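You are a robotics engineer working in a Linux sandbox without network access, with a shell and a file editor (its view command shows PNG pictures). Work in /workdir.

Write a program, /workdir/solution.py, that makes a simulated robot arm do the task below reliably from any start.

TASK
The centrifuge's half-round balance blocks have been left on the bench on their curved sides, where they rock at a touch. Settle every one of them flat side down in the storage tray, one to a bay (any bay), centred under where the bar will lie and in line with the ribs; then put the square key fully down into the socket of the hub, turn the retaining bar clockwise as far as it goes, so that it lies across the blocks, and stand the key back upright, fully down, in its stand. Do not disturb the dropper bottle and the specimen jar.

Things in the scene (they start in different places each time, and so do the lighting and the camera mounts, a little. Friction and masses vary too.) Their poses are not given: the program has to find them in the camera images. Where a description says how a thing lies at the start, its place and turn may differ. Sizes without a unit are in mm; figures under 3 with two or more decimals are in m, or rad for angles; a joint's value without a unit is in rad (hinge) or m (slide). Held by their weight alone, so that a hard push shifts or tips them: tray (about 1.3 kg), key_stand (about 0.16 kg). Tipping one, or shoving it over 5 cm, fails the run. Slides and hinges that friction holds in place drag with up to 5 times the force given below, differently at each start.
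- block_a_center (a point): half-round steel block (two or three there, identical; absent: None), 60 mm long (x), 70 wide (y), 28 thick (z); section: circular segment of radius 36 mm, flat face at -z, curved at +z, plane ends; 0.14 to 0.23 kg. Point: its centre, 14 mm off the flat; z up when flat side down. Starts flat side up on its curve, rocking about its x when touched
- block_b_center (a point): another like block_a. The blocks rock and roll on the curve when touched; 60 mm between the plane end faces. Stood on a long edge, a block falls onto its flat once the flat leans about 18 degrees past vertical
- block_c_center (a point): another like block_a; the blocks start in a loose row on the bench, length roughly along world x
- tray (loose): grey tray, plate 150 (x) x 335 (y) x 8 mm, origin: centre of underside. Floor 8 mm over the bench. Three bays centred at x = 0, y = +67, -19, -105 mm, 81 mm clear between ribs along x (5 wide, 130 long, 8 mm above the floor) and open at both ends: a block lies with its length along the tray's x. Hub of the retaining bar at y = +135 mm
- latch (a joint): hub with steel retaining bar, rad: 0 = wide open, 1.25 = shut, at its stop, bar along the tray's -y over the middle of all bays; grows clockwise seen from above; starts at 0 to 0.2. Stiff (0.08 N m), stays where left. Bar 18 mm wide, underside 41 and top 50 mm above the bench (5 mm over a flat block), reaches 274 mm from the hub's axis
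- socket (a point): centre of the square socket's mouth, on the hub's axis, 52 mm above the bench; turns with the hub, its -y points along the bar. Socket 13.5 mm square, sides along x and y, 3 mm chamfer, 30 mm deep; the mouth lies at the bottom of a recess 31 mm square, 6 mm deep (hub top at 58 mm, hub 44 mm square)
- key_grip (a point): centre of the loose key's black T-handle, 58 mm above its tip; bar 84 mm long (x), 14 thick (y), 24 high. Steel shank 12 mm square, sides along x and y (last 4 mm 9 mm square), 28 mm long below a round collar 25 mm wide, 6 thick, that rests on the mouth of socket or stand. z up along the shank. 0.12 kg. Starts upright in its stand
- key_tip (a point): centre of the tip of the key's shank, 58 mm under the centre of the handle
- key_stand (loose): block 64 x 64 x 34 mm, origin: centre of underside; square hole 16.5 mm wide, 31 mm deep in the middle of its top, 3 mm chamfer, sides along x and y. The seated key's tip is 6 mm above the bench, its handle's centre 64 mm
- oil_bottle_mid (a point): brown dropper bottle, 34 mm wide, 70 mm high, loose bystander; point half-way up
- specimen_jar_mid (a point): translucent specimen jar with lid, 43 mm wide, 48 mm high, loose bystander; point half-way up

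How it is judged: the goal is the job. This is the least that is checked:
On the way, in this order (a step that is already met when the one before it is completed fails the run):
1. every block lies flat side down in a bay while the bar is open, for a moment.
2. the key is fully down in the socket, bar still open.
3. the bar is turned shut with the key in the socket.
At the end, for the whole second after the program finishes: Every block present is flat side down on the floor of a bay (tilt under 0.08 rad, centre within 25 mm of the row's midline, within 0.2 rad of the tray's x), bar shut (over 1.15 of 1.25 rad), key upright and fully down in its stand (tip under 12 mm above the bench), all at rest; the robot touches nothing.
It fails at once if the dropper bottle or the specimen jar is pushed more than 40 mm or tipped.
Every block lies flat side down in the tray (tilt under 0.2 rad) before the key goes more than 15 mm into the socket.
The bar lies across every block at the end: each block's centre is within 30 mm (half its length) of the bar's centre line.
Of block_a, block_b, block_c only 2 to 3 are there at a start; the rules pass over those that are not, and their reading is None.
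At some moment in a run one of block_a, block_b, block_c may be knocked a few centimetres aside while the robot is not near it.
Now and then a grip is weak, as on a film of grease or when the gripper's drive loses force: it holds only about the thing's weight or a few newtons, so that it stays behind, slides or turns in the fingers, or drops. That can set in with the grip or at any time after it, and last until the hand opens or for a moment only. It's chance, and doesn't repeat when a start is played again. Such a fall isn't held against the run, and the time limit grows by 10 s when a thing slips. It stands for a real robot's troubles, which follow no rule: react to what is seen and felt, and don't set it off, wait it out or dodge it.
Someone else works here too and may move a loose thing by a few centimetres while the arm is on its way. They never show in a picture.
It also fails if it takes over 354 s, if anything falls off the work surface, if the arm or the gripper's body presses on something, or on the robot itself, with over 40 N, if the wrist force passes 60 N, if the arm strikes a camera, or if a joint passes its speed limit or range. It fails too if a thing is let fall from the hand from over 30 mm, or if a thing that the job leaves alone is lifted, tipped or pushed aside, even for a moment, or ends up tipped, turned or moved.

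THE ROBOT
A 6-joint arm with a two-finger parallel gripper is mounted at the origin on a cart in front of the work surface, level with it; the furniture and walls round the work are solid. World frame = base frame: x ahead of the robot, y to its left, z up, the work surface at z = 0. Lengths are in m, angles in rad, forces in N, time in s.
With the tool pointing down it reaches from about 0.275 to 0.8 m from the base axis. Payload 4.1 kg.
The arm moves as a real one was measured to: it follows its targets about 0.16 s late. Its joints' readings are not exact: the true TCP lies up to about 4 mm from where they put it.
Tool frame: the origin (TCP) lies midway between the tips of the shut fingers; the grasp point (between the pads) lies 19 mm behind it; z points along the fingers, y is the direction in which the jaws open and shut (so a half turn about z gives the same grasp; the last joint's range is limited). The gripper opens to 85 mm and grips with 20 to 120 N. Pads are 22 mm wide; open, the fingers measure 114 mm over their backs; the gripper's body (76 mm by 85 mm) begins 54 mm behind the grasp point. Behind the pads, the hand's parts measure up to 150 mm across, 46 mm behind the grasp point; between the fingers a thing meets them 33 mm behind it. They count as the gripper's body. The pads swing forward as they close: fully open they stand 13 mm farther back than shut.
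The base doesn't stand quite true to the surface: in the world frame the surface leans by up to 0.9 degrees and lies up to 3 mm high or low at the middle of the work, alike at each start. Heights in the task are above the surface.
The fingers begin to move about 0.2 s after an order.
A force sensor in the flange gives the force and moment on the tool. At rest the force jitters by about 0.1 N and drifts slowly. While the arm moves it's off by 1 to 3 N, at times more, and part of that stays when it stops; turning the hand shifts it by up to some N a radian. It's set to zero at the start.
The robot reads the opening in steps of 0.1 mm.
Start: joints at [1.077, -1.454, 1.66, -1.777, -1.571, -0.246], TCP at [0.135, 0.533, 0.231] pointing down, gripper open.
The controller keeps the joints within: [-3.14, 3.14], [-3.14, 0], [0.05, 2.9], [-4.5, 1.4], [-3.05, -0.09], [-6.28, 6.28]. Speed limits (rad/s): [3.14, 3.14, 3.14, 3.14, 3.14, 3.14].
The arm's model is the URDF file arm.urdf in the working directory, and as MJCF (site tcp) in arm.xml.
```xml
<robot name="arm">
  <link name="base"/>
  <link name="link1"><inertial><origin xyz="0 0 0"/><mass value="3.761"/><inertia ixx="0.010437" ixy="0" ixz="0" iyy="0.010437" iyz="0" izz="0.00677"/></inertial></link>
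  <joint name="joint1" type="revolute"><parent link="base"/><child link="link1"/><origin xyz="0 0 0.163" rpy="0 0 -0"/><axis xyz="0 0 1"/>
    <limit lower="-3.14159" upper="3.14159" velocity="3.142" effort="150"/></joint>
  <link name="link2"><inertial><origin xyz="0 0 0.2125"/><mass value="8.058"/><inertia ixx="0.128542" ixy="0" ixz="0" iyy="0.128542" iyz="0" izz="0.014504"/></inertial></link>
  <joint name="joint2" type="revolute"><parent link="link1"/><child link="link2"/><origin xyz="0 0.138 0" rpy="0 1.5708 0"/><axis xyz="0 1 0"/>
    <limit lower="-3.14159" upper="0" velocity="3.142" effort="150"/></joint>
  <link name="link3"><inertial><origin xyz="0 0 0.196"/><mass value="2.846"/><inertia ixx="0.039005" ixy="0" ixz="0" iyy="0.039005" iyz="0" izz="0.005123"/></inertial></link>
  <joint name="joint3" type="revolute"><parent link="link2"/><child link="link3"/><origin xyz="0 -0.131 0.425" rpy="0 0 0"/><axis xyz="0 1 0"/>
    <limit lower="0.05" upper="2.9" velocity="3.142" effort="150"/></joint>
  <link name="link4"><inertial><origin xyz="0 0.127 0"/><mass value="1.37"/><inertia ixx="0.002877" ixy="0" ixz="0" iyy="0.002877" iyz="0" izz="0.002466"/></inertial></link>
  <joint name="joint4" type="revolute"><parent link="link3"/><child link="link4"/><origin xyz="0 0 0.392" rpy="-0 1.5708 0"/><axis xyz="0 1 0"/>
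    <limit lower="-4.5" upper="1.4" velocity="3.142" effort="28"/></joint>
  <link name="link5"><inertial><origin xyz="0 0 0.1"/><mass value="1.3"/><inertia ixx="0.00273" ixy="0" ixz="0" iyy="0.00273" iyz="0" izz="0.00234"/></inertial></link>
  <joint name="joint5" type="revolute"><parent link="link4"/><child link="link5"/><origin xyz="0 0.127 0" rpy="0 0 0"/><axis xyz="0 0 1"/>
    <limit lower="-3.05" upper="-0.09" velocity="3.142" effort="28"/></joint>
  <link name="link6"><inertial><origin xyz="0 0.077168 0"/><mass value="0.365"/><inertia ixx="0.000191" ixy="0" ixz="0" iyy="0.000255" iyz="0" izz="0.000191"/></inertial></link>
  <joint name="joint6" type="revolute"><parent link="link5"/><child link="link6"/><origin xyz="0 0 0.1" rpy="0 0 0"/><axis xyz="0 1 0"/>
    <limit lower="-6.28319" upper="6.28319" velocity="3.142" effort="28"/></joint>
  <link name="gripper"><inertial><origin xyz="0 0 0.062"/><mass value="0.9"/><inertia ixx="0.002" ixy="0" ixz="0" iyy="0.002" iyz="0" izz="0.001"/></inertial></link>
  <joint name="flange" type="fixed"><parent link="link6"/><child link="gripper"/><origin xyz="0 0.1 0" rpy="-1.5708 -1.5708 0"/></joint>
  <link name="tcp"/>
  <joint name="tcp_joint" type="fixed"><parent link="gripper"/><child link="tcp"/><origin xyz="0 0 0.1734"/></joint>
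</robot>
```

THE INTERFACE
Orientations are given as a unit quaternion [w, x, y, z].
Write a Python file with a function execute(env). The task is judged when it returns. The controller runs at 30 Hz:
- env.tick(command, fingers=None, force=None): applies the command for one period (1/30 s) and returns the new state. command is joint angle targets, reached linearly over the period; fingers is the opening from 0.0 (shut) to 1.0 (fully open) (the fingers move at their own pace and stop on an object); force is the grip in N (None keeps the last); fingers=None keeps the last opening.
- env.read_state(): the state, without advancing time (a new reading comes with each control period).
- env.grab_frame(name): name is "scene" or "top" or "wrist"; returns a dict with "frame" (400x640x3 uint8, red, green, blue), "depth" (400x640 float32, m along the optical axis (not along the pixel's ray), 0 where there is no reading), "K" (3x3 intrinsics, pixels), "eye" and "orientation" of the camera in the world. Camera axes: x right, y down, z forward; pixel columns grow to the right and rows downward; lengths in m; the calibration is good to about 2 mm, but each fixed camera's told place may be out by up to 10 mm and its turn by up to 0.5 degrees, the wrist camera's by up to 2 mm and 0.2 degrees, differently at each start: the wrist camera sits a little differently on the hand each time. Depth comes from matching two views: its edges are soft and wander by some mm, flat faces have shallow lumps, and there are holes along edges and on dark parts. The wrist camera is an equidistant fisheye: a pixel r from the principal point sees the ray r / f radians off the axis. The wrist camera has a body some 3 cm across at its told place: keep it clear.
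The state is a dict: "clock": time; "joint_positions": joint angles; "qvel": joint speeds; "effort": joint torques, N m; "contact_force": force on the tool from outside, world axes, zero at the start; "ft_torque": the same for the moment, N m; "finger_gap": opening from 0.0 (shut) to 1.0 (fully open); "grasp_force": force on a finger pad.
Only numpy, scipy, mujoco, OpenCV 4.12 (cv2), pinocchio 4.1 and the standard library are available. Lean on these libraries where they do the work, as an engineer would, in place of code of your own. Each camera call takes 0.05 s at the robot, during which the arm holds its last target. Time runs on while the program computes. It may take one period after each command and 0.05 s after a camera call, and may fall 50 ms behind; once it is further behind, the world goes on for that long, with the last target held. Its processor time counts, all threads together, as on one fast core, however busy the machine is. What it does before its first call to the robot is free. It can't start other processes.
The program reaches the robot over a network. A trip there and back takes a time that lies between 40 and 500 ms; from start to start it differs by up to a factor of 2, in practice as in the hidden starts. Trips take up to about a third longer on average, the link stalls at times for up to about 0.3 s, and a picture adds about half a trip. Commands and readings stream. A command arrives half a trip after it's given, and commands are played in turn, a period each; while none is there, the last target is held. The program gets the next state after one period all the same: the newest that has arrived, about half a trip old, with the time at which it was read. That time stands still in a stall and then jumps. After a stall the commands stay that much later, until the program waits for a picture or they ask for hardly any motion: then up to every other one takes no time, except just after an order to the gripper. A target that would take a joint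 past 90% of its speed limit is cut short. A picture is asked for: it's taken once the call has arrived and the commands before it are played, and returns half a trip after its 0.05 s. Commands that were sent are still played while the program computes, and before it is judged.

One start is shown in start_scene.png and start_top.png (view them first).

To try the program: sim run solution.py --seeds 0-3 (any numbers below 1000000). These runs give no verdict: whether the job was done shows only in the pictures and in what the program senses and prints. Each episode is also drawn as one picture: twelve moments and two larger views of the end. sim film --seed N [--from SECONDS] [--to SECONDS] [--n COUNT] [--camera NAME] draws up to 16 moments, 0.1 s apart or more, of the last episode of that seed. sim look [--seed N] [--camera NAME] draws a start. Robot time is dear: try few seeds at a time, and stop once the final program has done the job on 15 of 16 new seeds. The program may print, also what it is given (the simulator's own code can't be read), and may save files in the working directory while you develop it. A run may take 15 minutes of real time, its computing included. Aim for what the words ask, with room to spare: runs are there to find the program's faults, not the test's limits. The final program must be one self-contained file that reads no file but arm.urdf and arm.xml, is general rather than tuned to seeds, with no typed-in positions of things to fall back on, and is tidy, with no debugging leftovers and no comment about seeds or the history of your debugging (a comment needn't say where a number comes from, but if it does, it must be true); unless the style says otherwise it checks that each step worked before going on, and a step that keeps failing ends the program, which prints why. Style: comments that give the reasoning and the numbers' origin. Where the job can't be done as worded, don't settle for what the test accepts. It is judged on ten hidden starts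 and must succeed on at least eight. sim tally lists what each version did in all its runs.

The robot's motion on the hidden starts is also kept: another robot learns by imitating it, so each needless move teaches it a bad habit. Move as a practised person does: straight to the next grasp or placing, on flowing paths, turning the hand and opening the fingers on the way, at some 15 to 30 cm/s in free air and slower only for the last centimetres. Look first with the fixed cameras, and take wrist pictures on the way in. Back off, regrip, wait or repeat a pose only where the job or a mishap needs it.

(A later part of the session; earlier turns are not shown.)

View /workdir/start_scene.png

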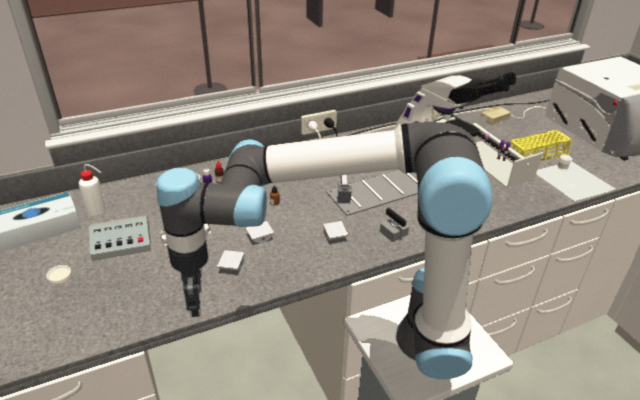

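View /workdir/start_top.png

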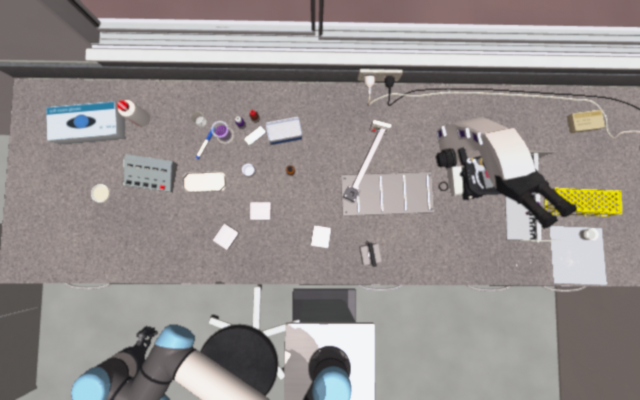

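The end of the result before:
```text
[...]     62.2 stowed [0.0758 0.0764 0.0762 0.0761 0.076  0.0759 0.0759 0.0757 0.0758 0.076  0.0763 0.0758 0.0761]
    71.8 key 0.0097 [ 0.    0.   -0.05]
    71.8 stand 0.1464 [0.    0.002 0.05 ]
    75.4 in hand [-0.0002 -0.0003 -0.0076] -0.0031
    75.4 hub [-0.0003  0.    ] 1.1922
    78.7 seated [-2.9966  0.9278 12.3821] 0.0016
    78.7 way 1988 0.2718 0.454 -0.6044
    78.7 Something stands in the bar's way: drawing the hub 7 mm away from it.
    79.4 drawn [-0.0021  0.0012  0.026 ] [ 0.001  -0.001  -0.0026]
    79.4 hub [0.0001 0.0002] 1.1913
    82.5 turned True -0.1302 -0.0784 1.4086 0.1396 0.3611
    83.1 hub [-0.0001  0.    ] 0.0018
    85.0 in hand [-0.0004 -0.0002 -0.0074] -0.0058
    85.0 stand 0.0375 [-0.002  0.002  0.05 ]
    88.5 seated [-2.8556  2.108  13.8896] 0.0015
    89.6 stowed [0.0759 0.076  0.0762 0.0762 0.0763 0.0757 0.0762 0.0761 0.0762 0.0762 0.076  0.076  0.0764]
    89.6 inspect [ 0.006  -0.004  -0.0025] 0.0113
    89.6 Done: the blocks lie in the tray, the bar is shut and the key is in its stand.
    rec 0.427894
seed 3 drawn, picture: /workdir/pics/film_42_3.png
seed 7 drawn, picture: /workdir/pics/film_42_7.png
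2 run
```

```bash
cd /workdir && wc -l solution.py && sed -n 1,520p solution.py
```

```bash
cd /workdir && sed -n 520,1020p solution.py
```

```bash
cd /workdir && sed -n 1020,1600p solution.py
```

```text
1731 solution.py
"""Turn the balance blocks over, lay them in the tray and lock the bar with the key.

A block cannot be turned by 180 degrees in one grip without the hand going through the
bench.  So it is gripped by its end faces with the hand leaning to one side, the hand swings
over to the other side and stands it on a long edge, well past its tipping point, and it
settles on its flat.  It is then gripped from above and laid in a bay.

The top camera gives a height map, for finding things and for keeping clear of them.  One
wrist picture at the end of each transfer gives the millimetres.  Only depth is used, as the
arm throws hard shadows.

Everything is in the bench frame (the base frame, levelled to the bench), in m and rad.
A hand pose is (x, y, z, yaw, tilt) of the grasp point: yaw is the heading of the side the
wrist camera is on, and a positive tilt leans the hand to that side, about the jaw axis.
"""
from contextlib import suppress
from dataclasses import dataclass
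from functools import lru_cache
from itertools import product

import cv2
import numpy as np
import pinocchio as pin
from scipy.optimize import least_squares
from scipy.spatial.transform import Rotation

cv2.setNumThreads(1)                    # the time of every thread counts

MM = 1e-3
DEG = np.pi / 180
DT = 1 / 30

# Sizes from the task description.
BLOCK_LENGTH, BLOCK_WIDTH, BLOCK_THICK, BLOCK_RADIUS = 60 * MM, 70 * MM, 28 * MM, 36 * MM
PLATE_HALF, PLATE_TOP = (75 * MM, 167.5 * MM), 8 * MM
BAYS = (67 * MM, -19 * MM, -105 * MM)
RIBS = (110 * MM, 24 * MM, -62 * MM, -148 * MM)     # half of (81 + 5) mm either side of a bay
HUB_Y, HUB_TOP, SOCKET_MOUTH, BAR_TOP = 135 * MM, 58 * MM, 52 * MM, 50 * MM
BAR_UNDERSIDE, BAR_REACH = 41 * MM, 274 * MM
STAND_TOP = 34 * MM
KEY_LENGTH, KEY_SHANK = 70 * MM, 28 * MM            # tip to top of the handle, tip to collar
KEY_TOP = STAND_TOP - KEY_SHANK + KEY_LENGTH        # top of the handle when in its stand
KEY_PLAY = 0.134                        # 12 mm square in 13.5 mm: cos(a) + sin(a) = 13.5 / 12
JAW_SPAN, GRASP_BEHIND_TCP = 85 * MM, 19 * MM

# Speeds, m/s and rad/s.
FAST, NEAR, TURN_RATE = 0.28, 0.12, 1.5


class Failure(Exception):
    """The job cannot go on."""


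class Mishap(Exception):
    """A step went wrong in a way that a fresh look and another try may mend."""


# ---------------------------------------------------------------------------- geometry

def wrap(angle, period=2 * np.pi):
    return (angle + period / 2) % period - period / 2


def nearest(angle, to, period=2 * np.pi):
    """The equivalent of `angle` that lies closest to `to`."""
    return to + wrap(angle - to, period)


def heading(yaw):
    return np.array([np.cos(yaw), np.sin(yaw)])


def bearing(vector):
    return np.arctan2(vector[1], vector[0])


def rot2(yaw):
    return np.array([[np.cos(yaw), -np.sin(yaw)], [np.sin(yaw), np.cos(yaw)]])


def to_bench(frame, xy):
    """Points given in a planar frame (x, y, yaw), in bench coordinates."""
    return np.asarray(xy) @ rot2(frame[2]).T + frame[:2]


def to_local(frame, xy):
    return (np.asarray(xy) - frame[:2]) @ rot2(frame[2])


def grid(xs, ys):
    return np.stack(np.meshgrid(xs, ys, indexing="ij"), -1).reshape(-1, 2)


def span(half, step):
    """Values `step` apart from about -half to half, zero among them."""
    n = int(half / step + 1e-6)
    return np.arange(-n, n + 1) * step


def hand_pose(xy, z, yaw, tilt=0.0):
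    return np.array([xy[0], xy[1], z, yaw, tilt])


def hand_rotation(pose):
    return pin.rpy.rpyToMatrix(np.pi, pose[4], pose[3])


def at_height(pose, z):
    return hand_pose(pose, z, pose[3], pose[4])


@dataclass(eq=False)
class Body:
    """A thing's place and orientation."""
    p: np.ndarray
    R: np.ndarray

    def carried(self, start, end):
        """Where it gets to if held fast while the hand goes from `start` to `end`."""
        turn = hand_rotation(end) @ hand_rotation(start).T
        return type(self)(end[:3] + turn @ (self.p - start[:3]), turn @ self.R)


class Key(Body):
    """The key when it has fallen over: p is the middle of its collar, z points to its handle."""
    stiff_axes = np.full(3, 0.1)

    @staticmethod
    def lying(frame, ground):
        """With its handle towards +x of the frame.  On collar and handle it slopes by 9 degrees."""
        turn = pin.rpy.rpyToMatrix(0, 99 * DEG, frame[2]) @ pin.rpy.rpyToMatrix(0, 0, np.pi / 2)
        return Key(np.array([*frame[:2], ground + 12.5 * MM]), turn)

    def distance(self, points):
        """Signed distance of points from its surface."""
        local = (points - self.p) @ self.R / MM
        handle = np.max(np.abs(local - (0, 0, 27)) - (42, 7, 12), 1)
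        shank = np.max(np.abs(local + (0, 0, 8)) - (6, 6, 23), 1)
        collar = np.maximum(np.hypot(local[:, 0], local[:, 1]) - 12.5, np.abs(local[:, 2]) - 3)
        return np.minimum.reduce([handle, shank, collar]) * MM

    def lowest(self):
        return self.p[2] - 12.5 * MM


class Block(Body):
    """A block, with the task's axes: x along its length, z away from its flat."""

    @property
    def stiff_axes(self):
        """How firmly a fit keeps to the guess about each axis.  A curve does not show a roll."""
        return np.array([0.1 if self.lie == "curve" else 10, 0.1, 0.1])

    @staticmethod
    def resting(lie, frame, ground):
        roll, pitch, height = {"curve": (np.pi, 0, BLOCK_THICK / 2),
                               "flat": (0, 0, BLOCK_THICK / 2),
                               "end": (0, np.pi / 2, BLOCK_LENGTH / 2)}[lie]
        return Block(np.array([*frame[:2], ground + height]),
                     pin.rpy.rpyToMatrix(roll, pitch, frame[2]))

    @property
    def lie(self):
        """Which side it rests on."""
        if abs(self.R[2, 0]) > 0.7:
            return "end"
        return "flat" if self.R[2, 2] > 0 else "curve"

    @property
    def yaw(self):
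        """Heading of its y axis, which is level however it rests."""
        return bearing(self.R[:, 1])

    def distance(self, points):
        """Signed distance of points from its surface."""
        x, y, z = ((points - self.p) @ self.R).T
        curve = np.hypot(y, z + BLOCK_RADIUS - BLOCK_THICK / 2) - BLOCK_RADIUS
        return np.maximum.reduce([curve, -BLOCK_THICK / 2 - z, np.abs(x) - BLOCK_LENGTH / 2])

    def lowest(self):
        """Height of its lowest point."""
        arc = np.linspace(-1, 1, 15) * np.arcsin(BLOCK_WIDTH / 2 / BLOCK_RADIUS)
        y, z = BLOCK_RADIUS * np.sin(arc), BLOCK_RADIUS * (np.cos(arc) - 1) + BLOCK_THICK / 2
        return (self.p[2] - abs(self.R[2, 0]) * BLOCK_LENGTH / 2
                + np.min(self.R[2, 1] * y + self.R[2, 2] * z))


# ---------------------------------------------------------------------------- pictures

def fit_plane(points, tolerances):
    """Coefficients of z = ax + by + c of the bench: the lowest large surface near z = 0."""
    points = points[np.abs(points[:, 2]) < 0.03]
    if len(points) < 100:
        raise Mishap("the bench is not in view")
    design = np.c_[points[:, :2], np.ones(len(points))]
    plane = np.array([0, 0, np.percentile(points[:, 2], 30)])
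    for tolerance in tolerances:
        on = np.abs(points[:, 2] - design @ plane) < tolerance
        plane = np.linalg.lstsq(design[on], points[on, 2], rcond=None)[0]
    return plane


def plane_rotation(plane):
    """The smallest rotation that takes the z axis to the plane's normal."""
    return pin.exp3(np.array([plane[1], -plane[0], 0.0]))


@lru_cache(maxsize=None)
def pixel_rays(fx, fy, cx, cy, shape, fisheye):
    """For each pixel, the point that it sees at unit depth."""
    v, u = np.indices(shape)
    x, y = (u - cx) / fx, (v - cy) / fy
    if fisheye:
        angle = np.hypot(x, y) + 1e-9
        x, y = x * np.tan(angle) / angle, y * np.tan(angle) / angle
    return np.dstack([x, y, np.ones(shape)]).astype(np.float32)


def fill_holes(image, known, size):
    """Unknown pixels take the mean of their known neighbours.  Also gives the new mask."""
    weight = cv2.blur(known.astype(np.float32), (size, size))
    total = cv2.blur(np.where(known, image, 0).astype(np.float32), (size, size))
    return np.where(known, image, total / np.maximum(weight, 1e-3)), weight > 1e-3


def spread(image, size):
    """Local maximum."""
    return cv2.dilate(image, np.ones((size, size), np.uint8))


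class View:
    """A depth picture as points in the bench frame, levelled on the bench seen in it."""

    def __init__(self, picture, bench, fisheye):
        self.K, self.fisheye = picture["K"], fisheye
        self.eye = bench.actInv(np.asarray(picture["eye"], float))
        self.R = bench.rotation.T @ Rotation.from_quat(np.roll(picture["orientation"], -1)).as_matrix()
        depth, known = picture["depth"], picture["depth"] > 0
        for size in (5, 11):
            depth, known = fill_holes(depth, known, size)
        self.depth = depth
        self.told = pin.SE3(self.R, self.eye)
        self.grey = cv2.cvtColor(picture["frame"], cv2.COLOR_RGB2GRAY).astype(np.float32)
        rays = pixel_rays(*self.K[[0, 1, 0, 1], [0, 1, 2, 2]], depth.shape, fisheye)
        local = rays * depth[..., None]

        # Only the bench within the arm's reach; depth noise is 1 mm (wrist) or 3 mm (top).
        some = local[::5, ::5][known[::5, ::5]] @ self.R.T + self.eye
        some = some[(np.hypot(*some[:, :2].T) < 0.85) & (some[:, 0] > 0.2)]
        self.plane = fit_plane(some, np.array([8, 5, 3, 2, 2] if fisheye else [20, 12, 8, 6]) * MM)

        # The top camera's tilt error is about its eye.  The wrist camera's is mostly that
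        # of the bench frame, which leaves the things right under it in place.
        pivot = self.eye * (1, 1, 0) if fisheye else self.eye
        level = plane_rotation(self.plane).T
        self.floor = self.plane @ (*self.eye[:2], 1)
        self.eye, self.R = level @ (self.eye - pivot) + pivot - (0, 0, self.floor), level @ self.R
        self.points = cv2.transform(local, np.c_[self.R, self.eye])
        self.height = np.ascontiguousarray(self.points[..., 2])
        # Pixels on a soft depth edge float between the two surfaces.
        jump = spread(depth, 3) + spread(-depth, 3)
        self.solid = known & (jump < (7 * MM if fisheye else 50 * MM))

    def project(self, points):
        x, y, z = np.moveaxis((points - self.eye) @ self.R, -1, 0)
        radius = np.hypot(x, y) + 1e-9
        scale = np.arctan2(radius, z) / radius if self.fisheye else 1 / z
        return self.K[0, 0] * x * scale + self.K[0, 2], self.K[1, 1] * y * scale + self.K[1, 2]

    def sample(self, image, points):
        """The image where it shows a 2-D array of points; NaN outside it."""
        u, v = self.project(points)
        return cv2.remap(image, u.astype(np.float32), v.astype(np.float32), cv2.INTER_LINEAR,
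                         borderMode=cv2.BORDER_CONSTANT, borderValue=np.nan)

    def hide(self, centres):
        """Leave out the tall things that show at these points, and their soft edges."""
        tall = (self.height > 0.1) & (self.depth > 0)
        _, labels = cv2.connectedComponents(tall.astype(np.uint8))
        hit = [labels[int(v), int(u)] for u, v in zip(*self.project(centres))
               if 0 <= v < labels.shape[0] and 0 <= u < labels.shape[1]]
        self.solid &= spread((tall & np.isin(labels, hit)).astype(np.uint8), 11) == 0


class HeightMap:
    """Height over the bench on a grid; NaN where nothing has been seen."""
    LOW, HIGH, CELL = np.array([0.1, -0.8]), np.array([1.0, 0.9]), 4 * MM
    SHAPE = tuple(np.round((HIGH - LOW) / CELL).astype(int))
    XY = (np.moveaxis(np.indices(SHAPE), 0, -1) + 0.5) * CELL + LOW

    def __init__(self, points):
        cells, size = self.index(points[:, :2]), self.SHAPE[0] * self.SHAPE[1]
        z = points[:, 2].astype(float)
        # Mean of the points near each cell's top, so that walls do not lower it.
        top = np.full(size, -np.inf)
        np.maximum.at(top, cells, z)
        upper = z > top[cells] - 6 * MM
        count = np.bincount(cells[upper], minlength=size)
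        mean = np.bincount(cells[upper], z[upper], size) / np.maximum(count, 1)
        height, known = fill_holes(mean.reshape(self.SHAPE), count.reshape(self.SHAPE) > 0, 3)
        self.height = np.where(known, height, np.nan).astype(np.float32)
        self.height[[0, 1, -2, -1]] = self.height[:, [0, 1, -2, -1]] = np.nan   # stray points

    @classmethod
    def index(cls, xy):
        i = np.clip(((xy[..., 0] - cls.LOW[0]) / cls.CELL).astype(np.int32), 0, cls.SHAPE[0] - 1)
        j = np.clip(((xy[..., 1] - cls.LOW[1]) / cls.CELL).astype(np.int32), 0, cls.SHAPE[1] - 1)
        return i * cls.SHAPE[1] + j

    def at(self, xy):
        return self.height.ravel()[self.index(np.asarray(xy))]

    def places(self, low, high):
        """Every other cell within the arm's reach whose height is in this range."""
        xy, height = self.XY[::2, ::2], self.height[::2, ::2]
        return xy[(height > low) & (height < high) & (np.linalg.norm(xy, axis=-1) < 0.8)]

    def misfit(self, template, places, yaws):
        """For each place and yaw, the share of the template that the map contradicts."""
        offsets = np.array([template[:, :2] @ rot2(yaw).T for yaw in yaws], np.float32)
        height = self.at(places.astype(np.float32)[:, None, None] + offsets)
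        low, high = template[:, 2:].T.astype(np.float32)
        miss = np.clip(np.maximum(low - height, height - high) / np.float32(5 * MM), 0, 1)
        return np.where(np.isnan(height), np.float32(UNSEEN), miss).mean(-1)

    def match(self, template, places, yaws):
        """The planar frame at which the template fits best, and its misfit."""
        if len(places) == 0:
            return np.zeros(3), 1.0
        for _ in range(2):
            misfit = self.misfit(template, places, yaws)
            place, yaw = np.nonzero(misfit <= misfit.min() + 0.003)
            middle = np.argsort(yaw)[len(yaw) // 2]
            frame = np.array([*places[place[middle]], yaws[yaw[middle]]])
            places = frame[:2] + grid(span(6 * MM, 2 * MM), span(6 * MM, 2 * MM))
            yaws = frame[2] + (yaws[1] - yaws[0]) * np.linspace(-0.75, 0.75, 7)
        return frame, float(misfit.min())


# A template is rows of (x, y, lowest, highest): the heights that a thing allows at points of
# its own frame.  Points keep 3 to 4 mm from its edges, which are soft in the pictures.
UNSEEN = 0.3                            # misfit of a point that is not in the map


def patch(xy, low, high):
    return np.c_[xy, np.broadcast_to(low, len(xy)), np.broadcast_to(high, len(xy))]


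def outline(half_x, half_y, step, centre=(0, 0)):
    """Rows of (x, y, outward normal) round a rectangle, short of its corners."""
    xs, ys = span(half_x - 3 * MM, step), span(half_y - 3 * MM, step)
    rows = [(x, s * half_y, 0, s) for s in (-1, 1) for x in xs]
    rows += [(s * half_x, y, s, 0) for s in (-1, 1) for y in ys]
    return np.array(rows) + (*centre, 0, 0)


def ring(half_x, half_y, step, centre=(0, 0)):
    return outline(half_x, half_y, step, centre)[:, :2]


def block_templates():
    """For each way of resting: the template over its ground, and the period of its yaw."""
    top = grid(np.linspace(-26, 26, 5) * MM, np.linspace(-31, 31, 7) * MM)
    around = patch(ring(34.5 * MM, 39.5 * MM, 13 * MM), -1, 13 * MM)
    crest = grid(np.linspace(-26, 26, 5) * MM, np.linspace(-27, 27, 7) * MM)
    arc = np.sqrt(BLOCK_RADIUS ** 2 - crest[:, 1] ** 2) - BLOCK_RADIUS + BLOCK_THICK
    section = np.array([(-10, y) for y in span(28, 7)] + [(0, y) for y in span(21, 7)]
                       + [(9, y) for y in span(7, 7)]) * MM
    beside = np.array([(-20, y) for y in span(30, 15)]
                      + [(20, 0), (15, 22), (15, -22), (1, 36), (1, -36)]) * MM
    return {"curve": (np.r_[patch(top, 24 * MM, 32 * MM), around], np.pi),
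            "flat": (np.r_[patch(crest, arc - 3 * MM, arc + 3 * MM), around], np.pi),
            "end": (np.r_[patch(section, 55 * MM, 65 * MM), patch(beside, -1, 30 * MM)], 2 * np.pi)}


BLOCK_TEMPLATES = block_templates()
# The hub's frame has the bar along -y.
HUB_TEMPLATE = np.r_[patch(ring(16 * MM, 16 * MM, 4 * MM), 42 * MM, 63 * MM),
                     patch(ring(31 * MM, 31 * MM, 20 * MM), -1, 38 * MM),
                     patch(grid([-3 * MM, 3 * MM], np.arange(-250, -30, 20) * MM), 36 * MM, 54 * MM),
                     patch(grid([-17 * MM, 17 * MM], np.arange(-190, -30, 20) * MM), -1, 38 * MM)]
# About the hub's axis, as the top camera finds the hub first.
TRAY_TEMPLATE = np.r_[patch(ring(71 * MM, 163 * MM, 16 * MM, (0, -HUB_Y)), 7 * MM, 20 * MM),
                      patch(ring(66 * MM, 158 * MM, 24 * MM, (0, -HUB_Y)), 7 * MM, 20 * MM),
                      patch(ring(79 * MM, 172 * MM, 16 * MM, (0, -HUB_Y)), -1, 1 * MM),
                      patch(ring(84 * MM, 177 * MM, 24 * MM, (0, -HUB_Y)), -1, 1 * MM),
                      patch(grid(span(60 * MM, 6 * MM), np.array(RIBS) - HUB_Y), 13 * MM, 1),
                      patch(ring(15 * MM, 15 * MM, 10 * MM), 45 * MM, 63 * MM)]
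STAND_TEMPLATE = np.r_[patch(ring(27 * MM, 27 * MM, 8 * MM), 29 * MM, 38 * MM),
                       patch(ring(38 * MM, 38 * MM, 11 * MM), -1, 18 * MM)]
# A block in its bay, leaving out the strip that the bar covers.
BAY_TEMPLATE = np.r_[patch(grid(np.array([-24, -19, 19, 24]) * MM, span(16 * MM, 16 * MM)), 27 * MM, 40 * MM),
                     patch(grid(np.array([-46, -40, 40, 46]) * MM, span(16 * MM, 16 * MM)), -1, 20 * MM)]


FALLEN_KEY_TEMPLATE = np.r_[patch(grid([22 * MM, 32 * MM], span(36 * MM, 9 * MM)), 11 * MM, 24 * MM),
                            patch(grid(np.arange(-24, 12, 4) * MM, [-1 * MM, 1 * MM]), 16 * MM, 32 * MM),
                            patch(ring(19 * MM, 49 * MM, 14 * MM, (27 * MM, 0)), -1, 8 * MM),
                            patch(grid(np.arange(-28, -8, 6) * MM, [-15 * MM, 15 * MM]), -1, 8 * MM)]


def key_template(top):
    """The handle of an upright key."""
    return np.r_[patch(grid(span(32 * MM, 4 * MM), [-2 * MM, 2 * MM]), top - 14 * MM, top + 5 * MM),
                 patch(ring(49 * MM, 14 * MM, 8 * MM), -1, top - 22 * MM)]


def edges(rows, top, level):
    """Rows of (x, y, normal, top, level): edges of a face at `top`, traced at `level`."""
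    return np.c_[rows, np.tile((top, level), (len(rows), 1))]


def long_sides(rows, axis):
    return rows[rows[:, 2 + axis] == 0]


# Depth blurs the ribs to about 5 mm over the floor, so they are traced at half of that.
TRAY_EDGES = np.concatenate(
    [edges(outline(*PLATE_HALF, 6 * MM), PLATE_TOP, PLATE_TOP / 2)]
    + [edges(long_sides(outline(62 * MM, 3.5 * MM, 5 * MM, (0, y)), 0), 15 * MM, 11 * MM) for y in RIBS])
BAR_EDGES = edges(long_sides(outline(9 * MM, 115 * MM, 4 * MM, (0, -150 * MM)), 1), BAR_TOP, 43 * MM)
HUB_EDGES = np.r_[edges(outline(22 * MM, 22 * MM, 2 * MM), HUB_TOP, 45 * MM),
                  edges(outline(15.5 * MM, 15.5 * MM, 2 * MM) * (1, 1, -1, -1), HUB_TOP, 55 * MM),     # the recess
                  BAR_EDGES]
STAND_EDGES = edges(outline(32 * MM, 32 * MM, 2 * MM), STAND_TOP, 24 * MM)


def handle_edges(top, start):
    """The handle's sides from `start` on, and its +x end: the rounded top hides the other."""
    sides = [(x, s * 7 * MM, 0, s) for s in (-1, 1) for x in np.arange(start, 34 * MM, 1 * MM)]
    end = [(42 * MM, y, 1, 0) for y in span(4 * MM, 0.5 * MM)]
    return edges(np.array(sides + end), top, top - 12 * MM)


def trace(view, model, frame, what, may_turn=True):
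    """Refine a planar frame until the model's edges lie on the depth edges of a wrist view."""
    frame = np.array(frame, float)
    top, level = model[:, 4], model[:, 5]
    overhead = spread(view.height, 7)
    for reach in (10 * MM, 7 * MM, 4 * MM, 4 * MM):
        xy, normal = to_bench(frame, model[:, :2]), model[:, 2:4] @ rot2(frame[2]).T
        # A wall that faces the camera is seen at the traced level; any other hides behind its top.
        facing = np.sum((view.eye[:2] - xy) * normal, 1) > 0
        steps = span(reach, 0.5 * MM)
        probes = np.dstack([xy[:, None] + steps[:, None] * normal[:, None],
                            np.repeat(np.where(facing, level, top)[:, None], len(steps), 1)])
        over = view.sample(view.height, probes) - level[:, None]
        clear = view.sample(overhead, probes) < top[:, None] + 8 * MM
        drops = (over[:, :-1] > 0) & (over[:, 1:] <= 0) & clear[:, :-1]
        rows = np.flatnonzero(drops.any(1))
        if len(rows) < 20:
            raise Mishap(f"the {what} is not where it was expected")
        k = np.argmin(np.where(drops[rows], np.abs(steps[:-1]), 1), 1)
        offset = steps[k] + 0.5 * MM * over[rows, k] / (over[rows, k] - over[rows, k + 1])
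        arm, normal = xy[rows] - frame[:2], normal[rows]
        # Unknowns: shift, turn, and the margin by which depth swells or shrinks a thing.
        design = np.c_[normal, arm[:, 0] * normal[:, 1] - arm[:, 1] * normal[:, 0], np.ones(len(rows))]
        weight = np.ones(len(rows))
        for _ in range(6):
            step = np.linalg.solve(design.T * weight @ design + np.diag([0.1, 0.1, 1e-5 if may_turn else 1e3, 3]),
                                   design.T * weight @ offset)
            weight = 1 / (1 + ((design @ step - offset) / (1.5 * MM)) ** 2)
        frame += step[:3]
    # Edges along each of its axes must bear the fit out, or it may have slid along the other.
    fits = np.zeros(len(model), bool)
    fits[rows[weight > 0.5]] = True
    in_sight = clear.all(1) | fits
    for edges_across in (model[:, 2] != 0, model[:, 3] != 0):
        found, looked_for = np.sum(fits & edges_across), np.sum(in_sight & edges_across)
        if edges_across.any() and found < max(6, 0.5 * looked_for):
            raise Mishap(f"the {what} does not match its outline")
    return frame


def match_picture(view, rectangles, z, place, reach, yaws):
    """The planar frame at which a drawing best matches the picture of the plane at height z.

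    For the top camera, whose depth is too soft to show a thing's turn.  The drawing is a list
    of (centre y, half x, half y, brightness), the largest first, on a dark ground.
    """
    cell = 2 * MM
    best = (-np.inf, None)
    half = np.array(rectangles[0][1:3]) + 10 * MM
    xs, ys = (span(h, cell) for h in half)
    drawing = np.zeros((len(xs), len(ys)), np.float32)
    for y, half_x, half_y, brightness in rectangles:
        drawing[np.ix_(np.abs(xs) <= half_x, np.abs(ys - y) <= half_y)] = brightness
    shifts = span(reach, cell)
    xs, ys = (span(h + shifts[-1], cell) for h in half)
    local = grid(xs, ys)
    for yaw in yaws:
        frame = np.array([*place[:2], yaw])
        points = np.c_[to_bench(frame, local), np.full(len(local), z)].reshape(len(xs), len(ys), 3)
        image = np.nan_to_num(view.sample(view.grey, points))
        _, score, _, (j, i) = cv2.minMaxLoc(cv2.matchTemplate(image, drawing, cv2.TM_CCOEFF_NORMED))
        if score > best[0]:
            best = score, np.array([*to_bench(frame, (shifts[i], shifts[j])), yaw])
    return best[1]


BLOCK_DRAWING = [(0, BLOCK_LENGTH / 2, BLOCK_WIDTH / 2, 1)]
TRAY_DRAWING = [(0, *PLATE_HALF, 0.4)] + [(y, 65 * MM, 3 * MM, 1) for y in RIBS] + [(HUB_Y, 20 * MM, 20 * MM, -0.2)]


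def fit_body(view, guess, between_fingers=False):
    """Refine a block's or fallen key's pose on a wrist view's points.  Also gives the share that fits."""
    points = view.points[::2, ::2][view.solid[::2, ::2]]
    points = points[np.abs(points - guess.p).max(1) < 60 * MM].astype(float)
    points = points[(points[:, 2] > guess.lowest() + 9 * MM) & (guess.distance(points) < 8 * MM)]  # no ribs
    if between_fingers:
        points = points[np.abs((points - guess.p) @ guess.R[:, 0]) < 25 * MM]
    if len(points) < 60:
        return guess, 0.0
    points = points[::len(points) // 700 + 1]

    def moved(x):
        """Shifted and turned by x, in mm (turns: as at 30 mm from the middle)."""
        return type(guess)(guess.p + x[:3] * MM, guess.R @ pin.exp3(x[3:] / 30))

    prior = np.r_[0.05, 0.05, 0.05, guess.stiff_axes]
```

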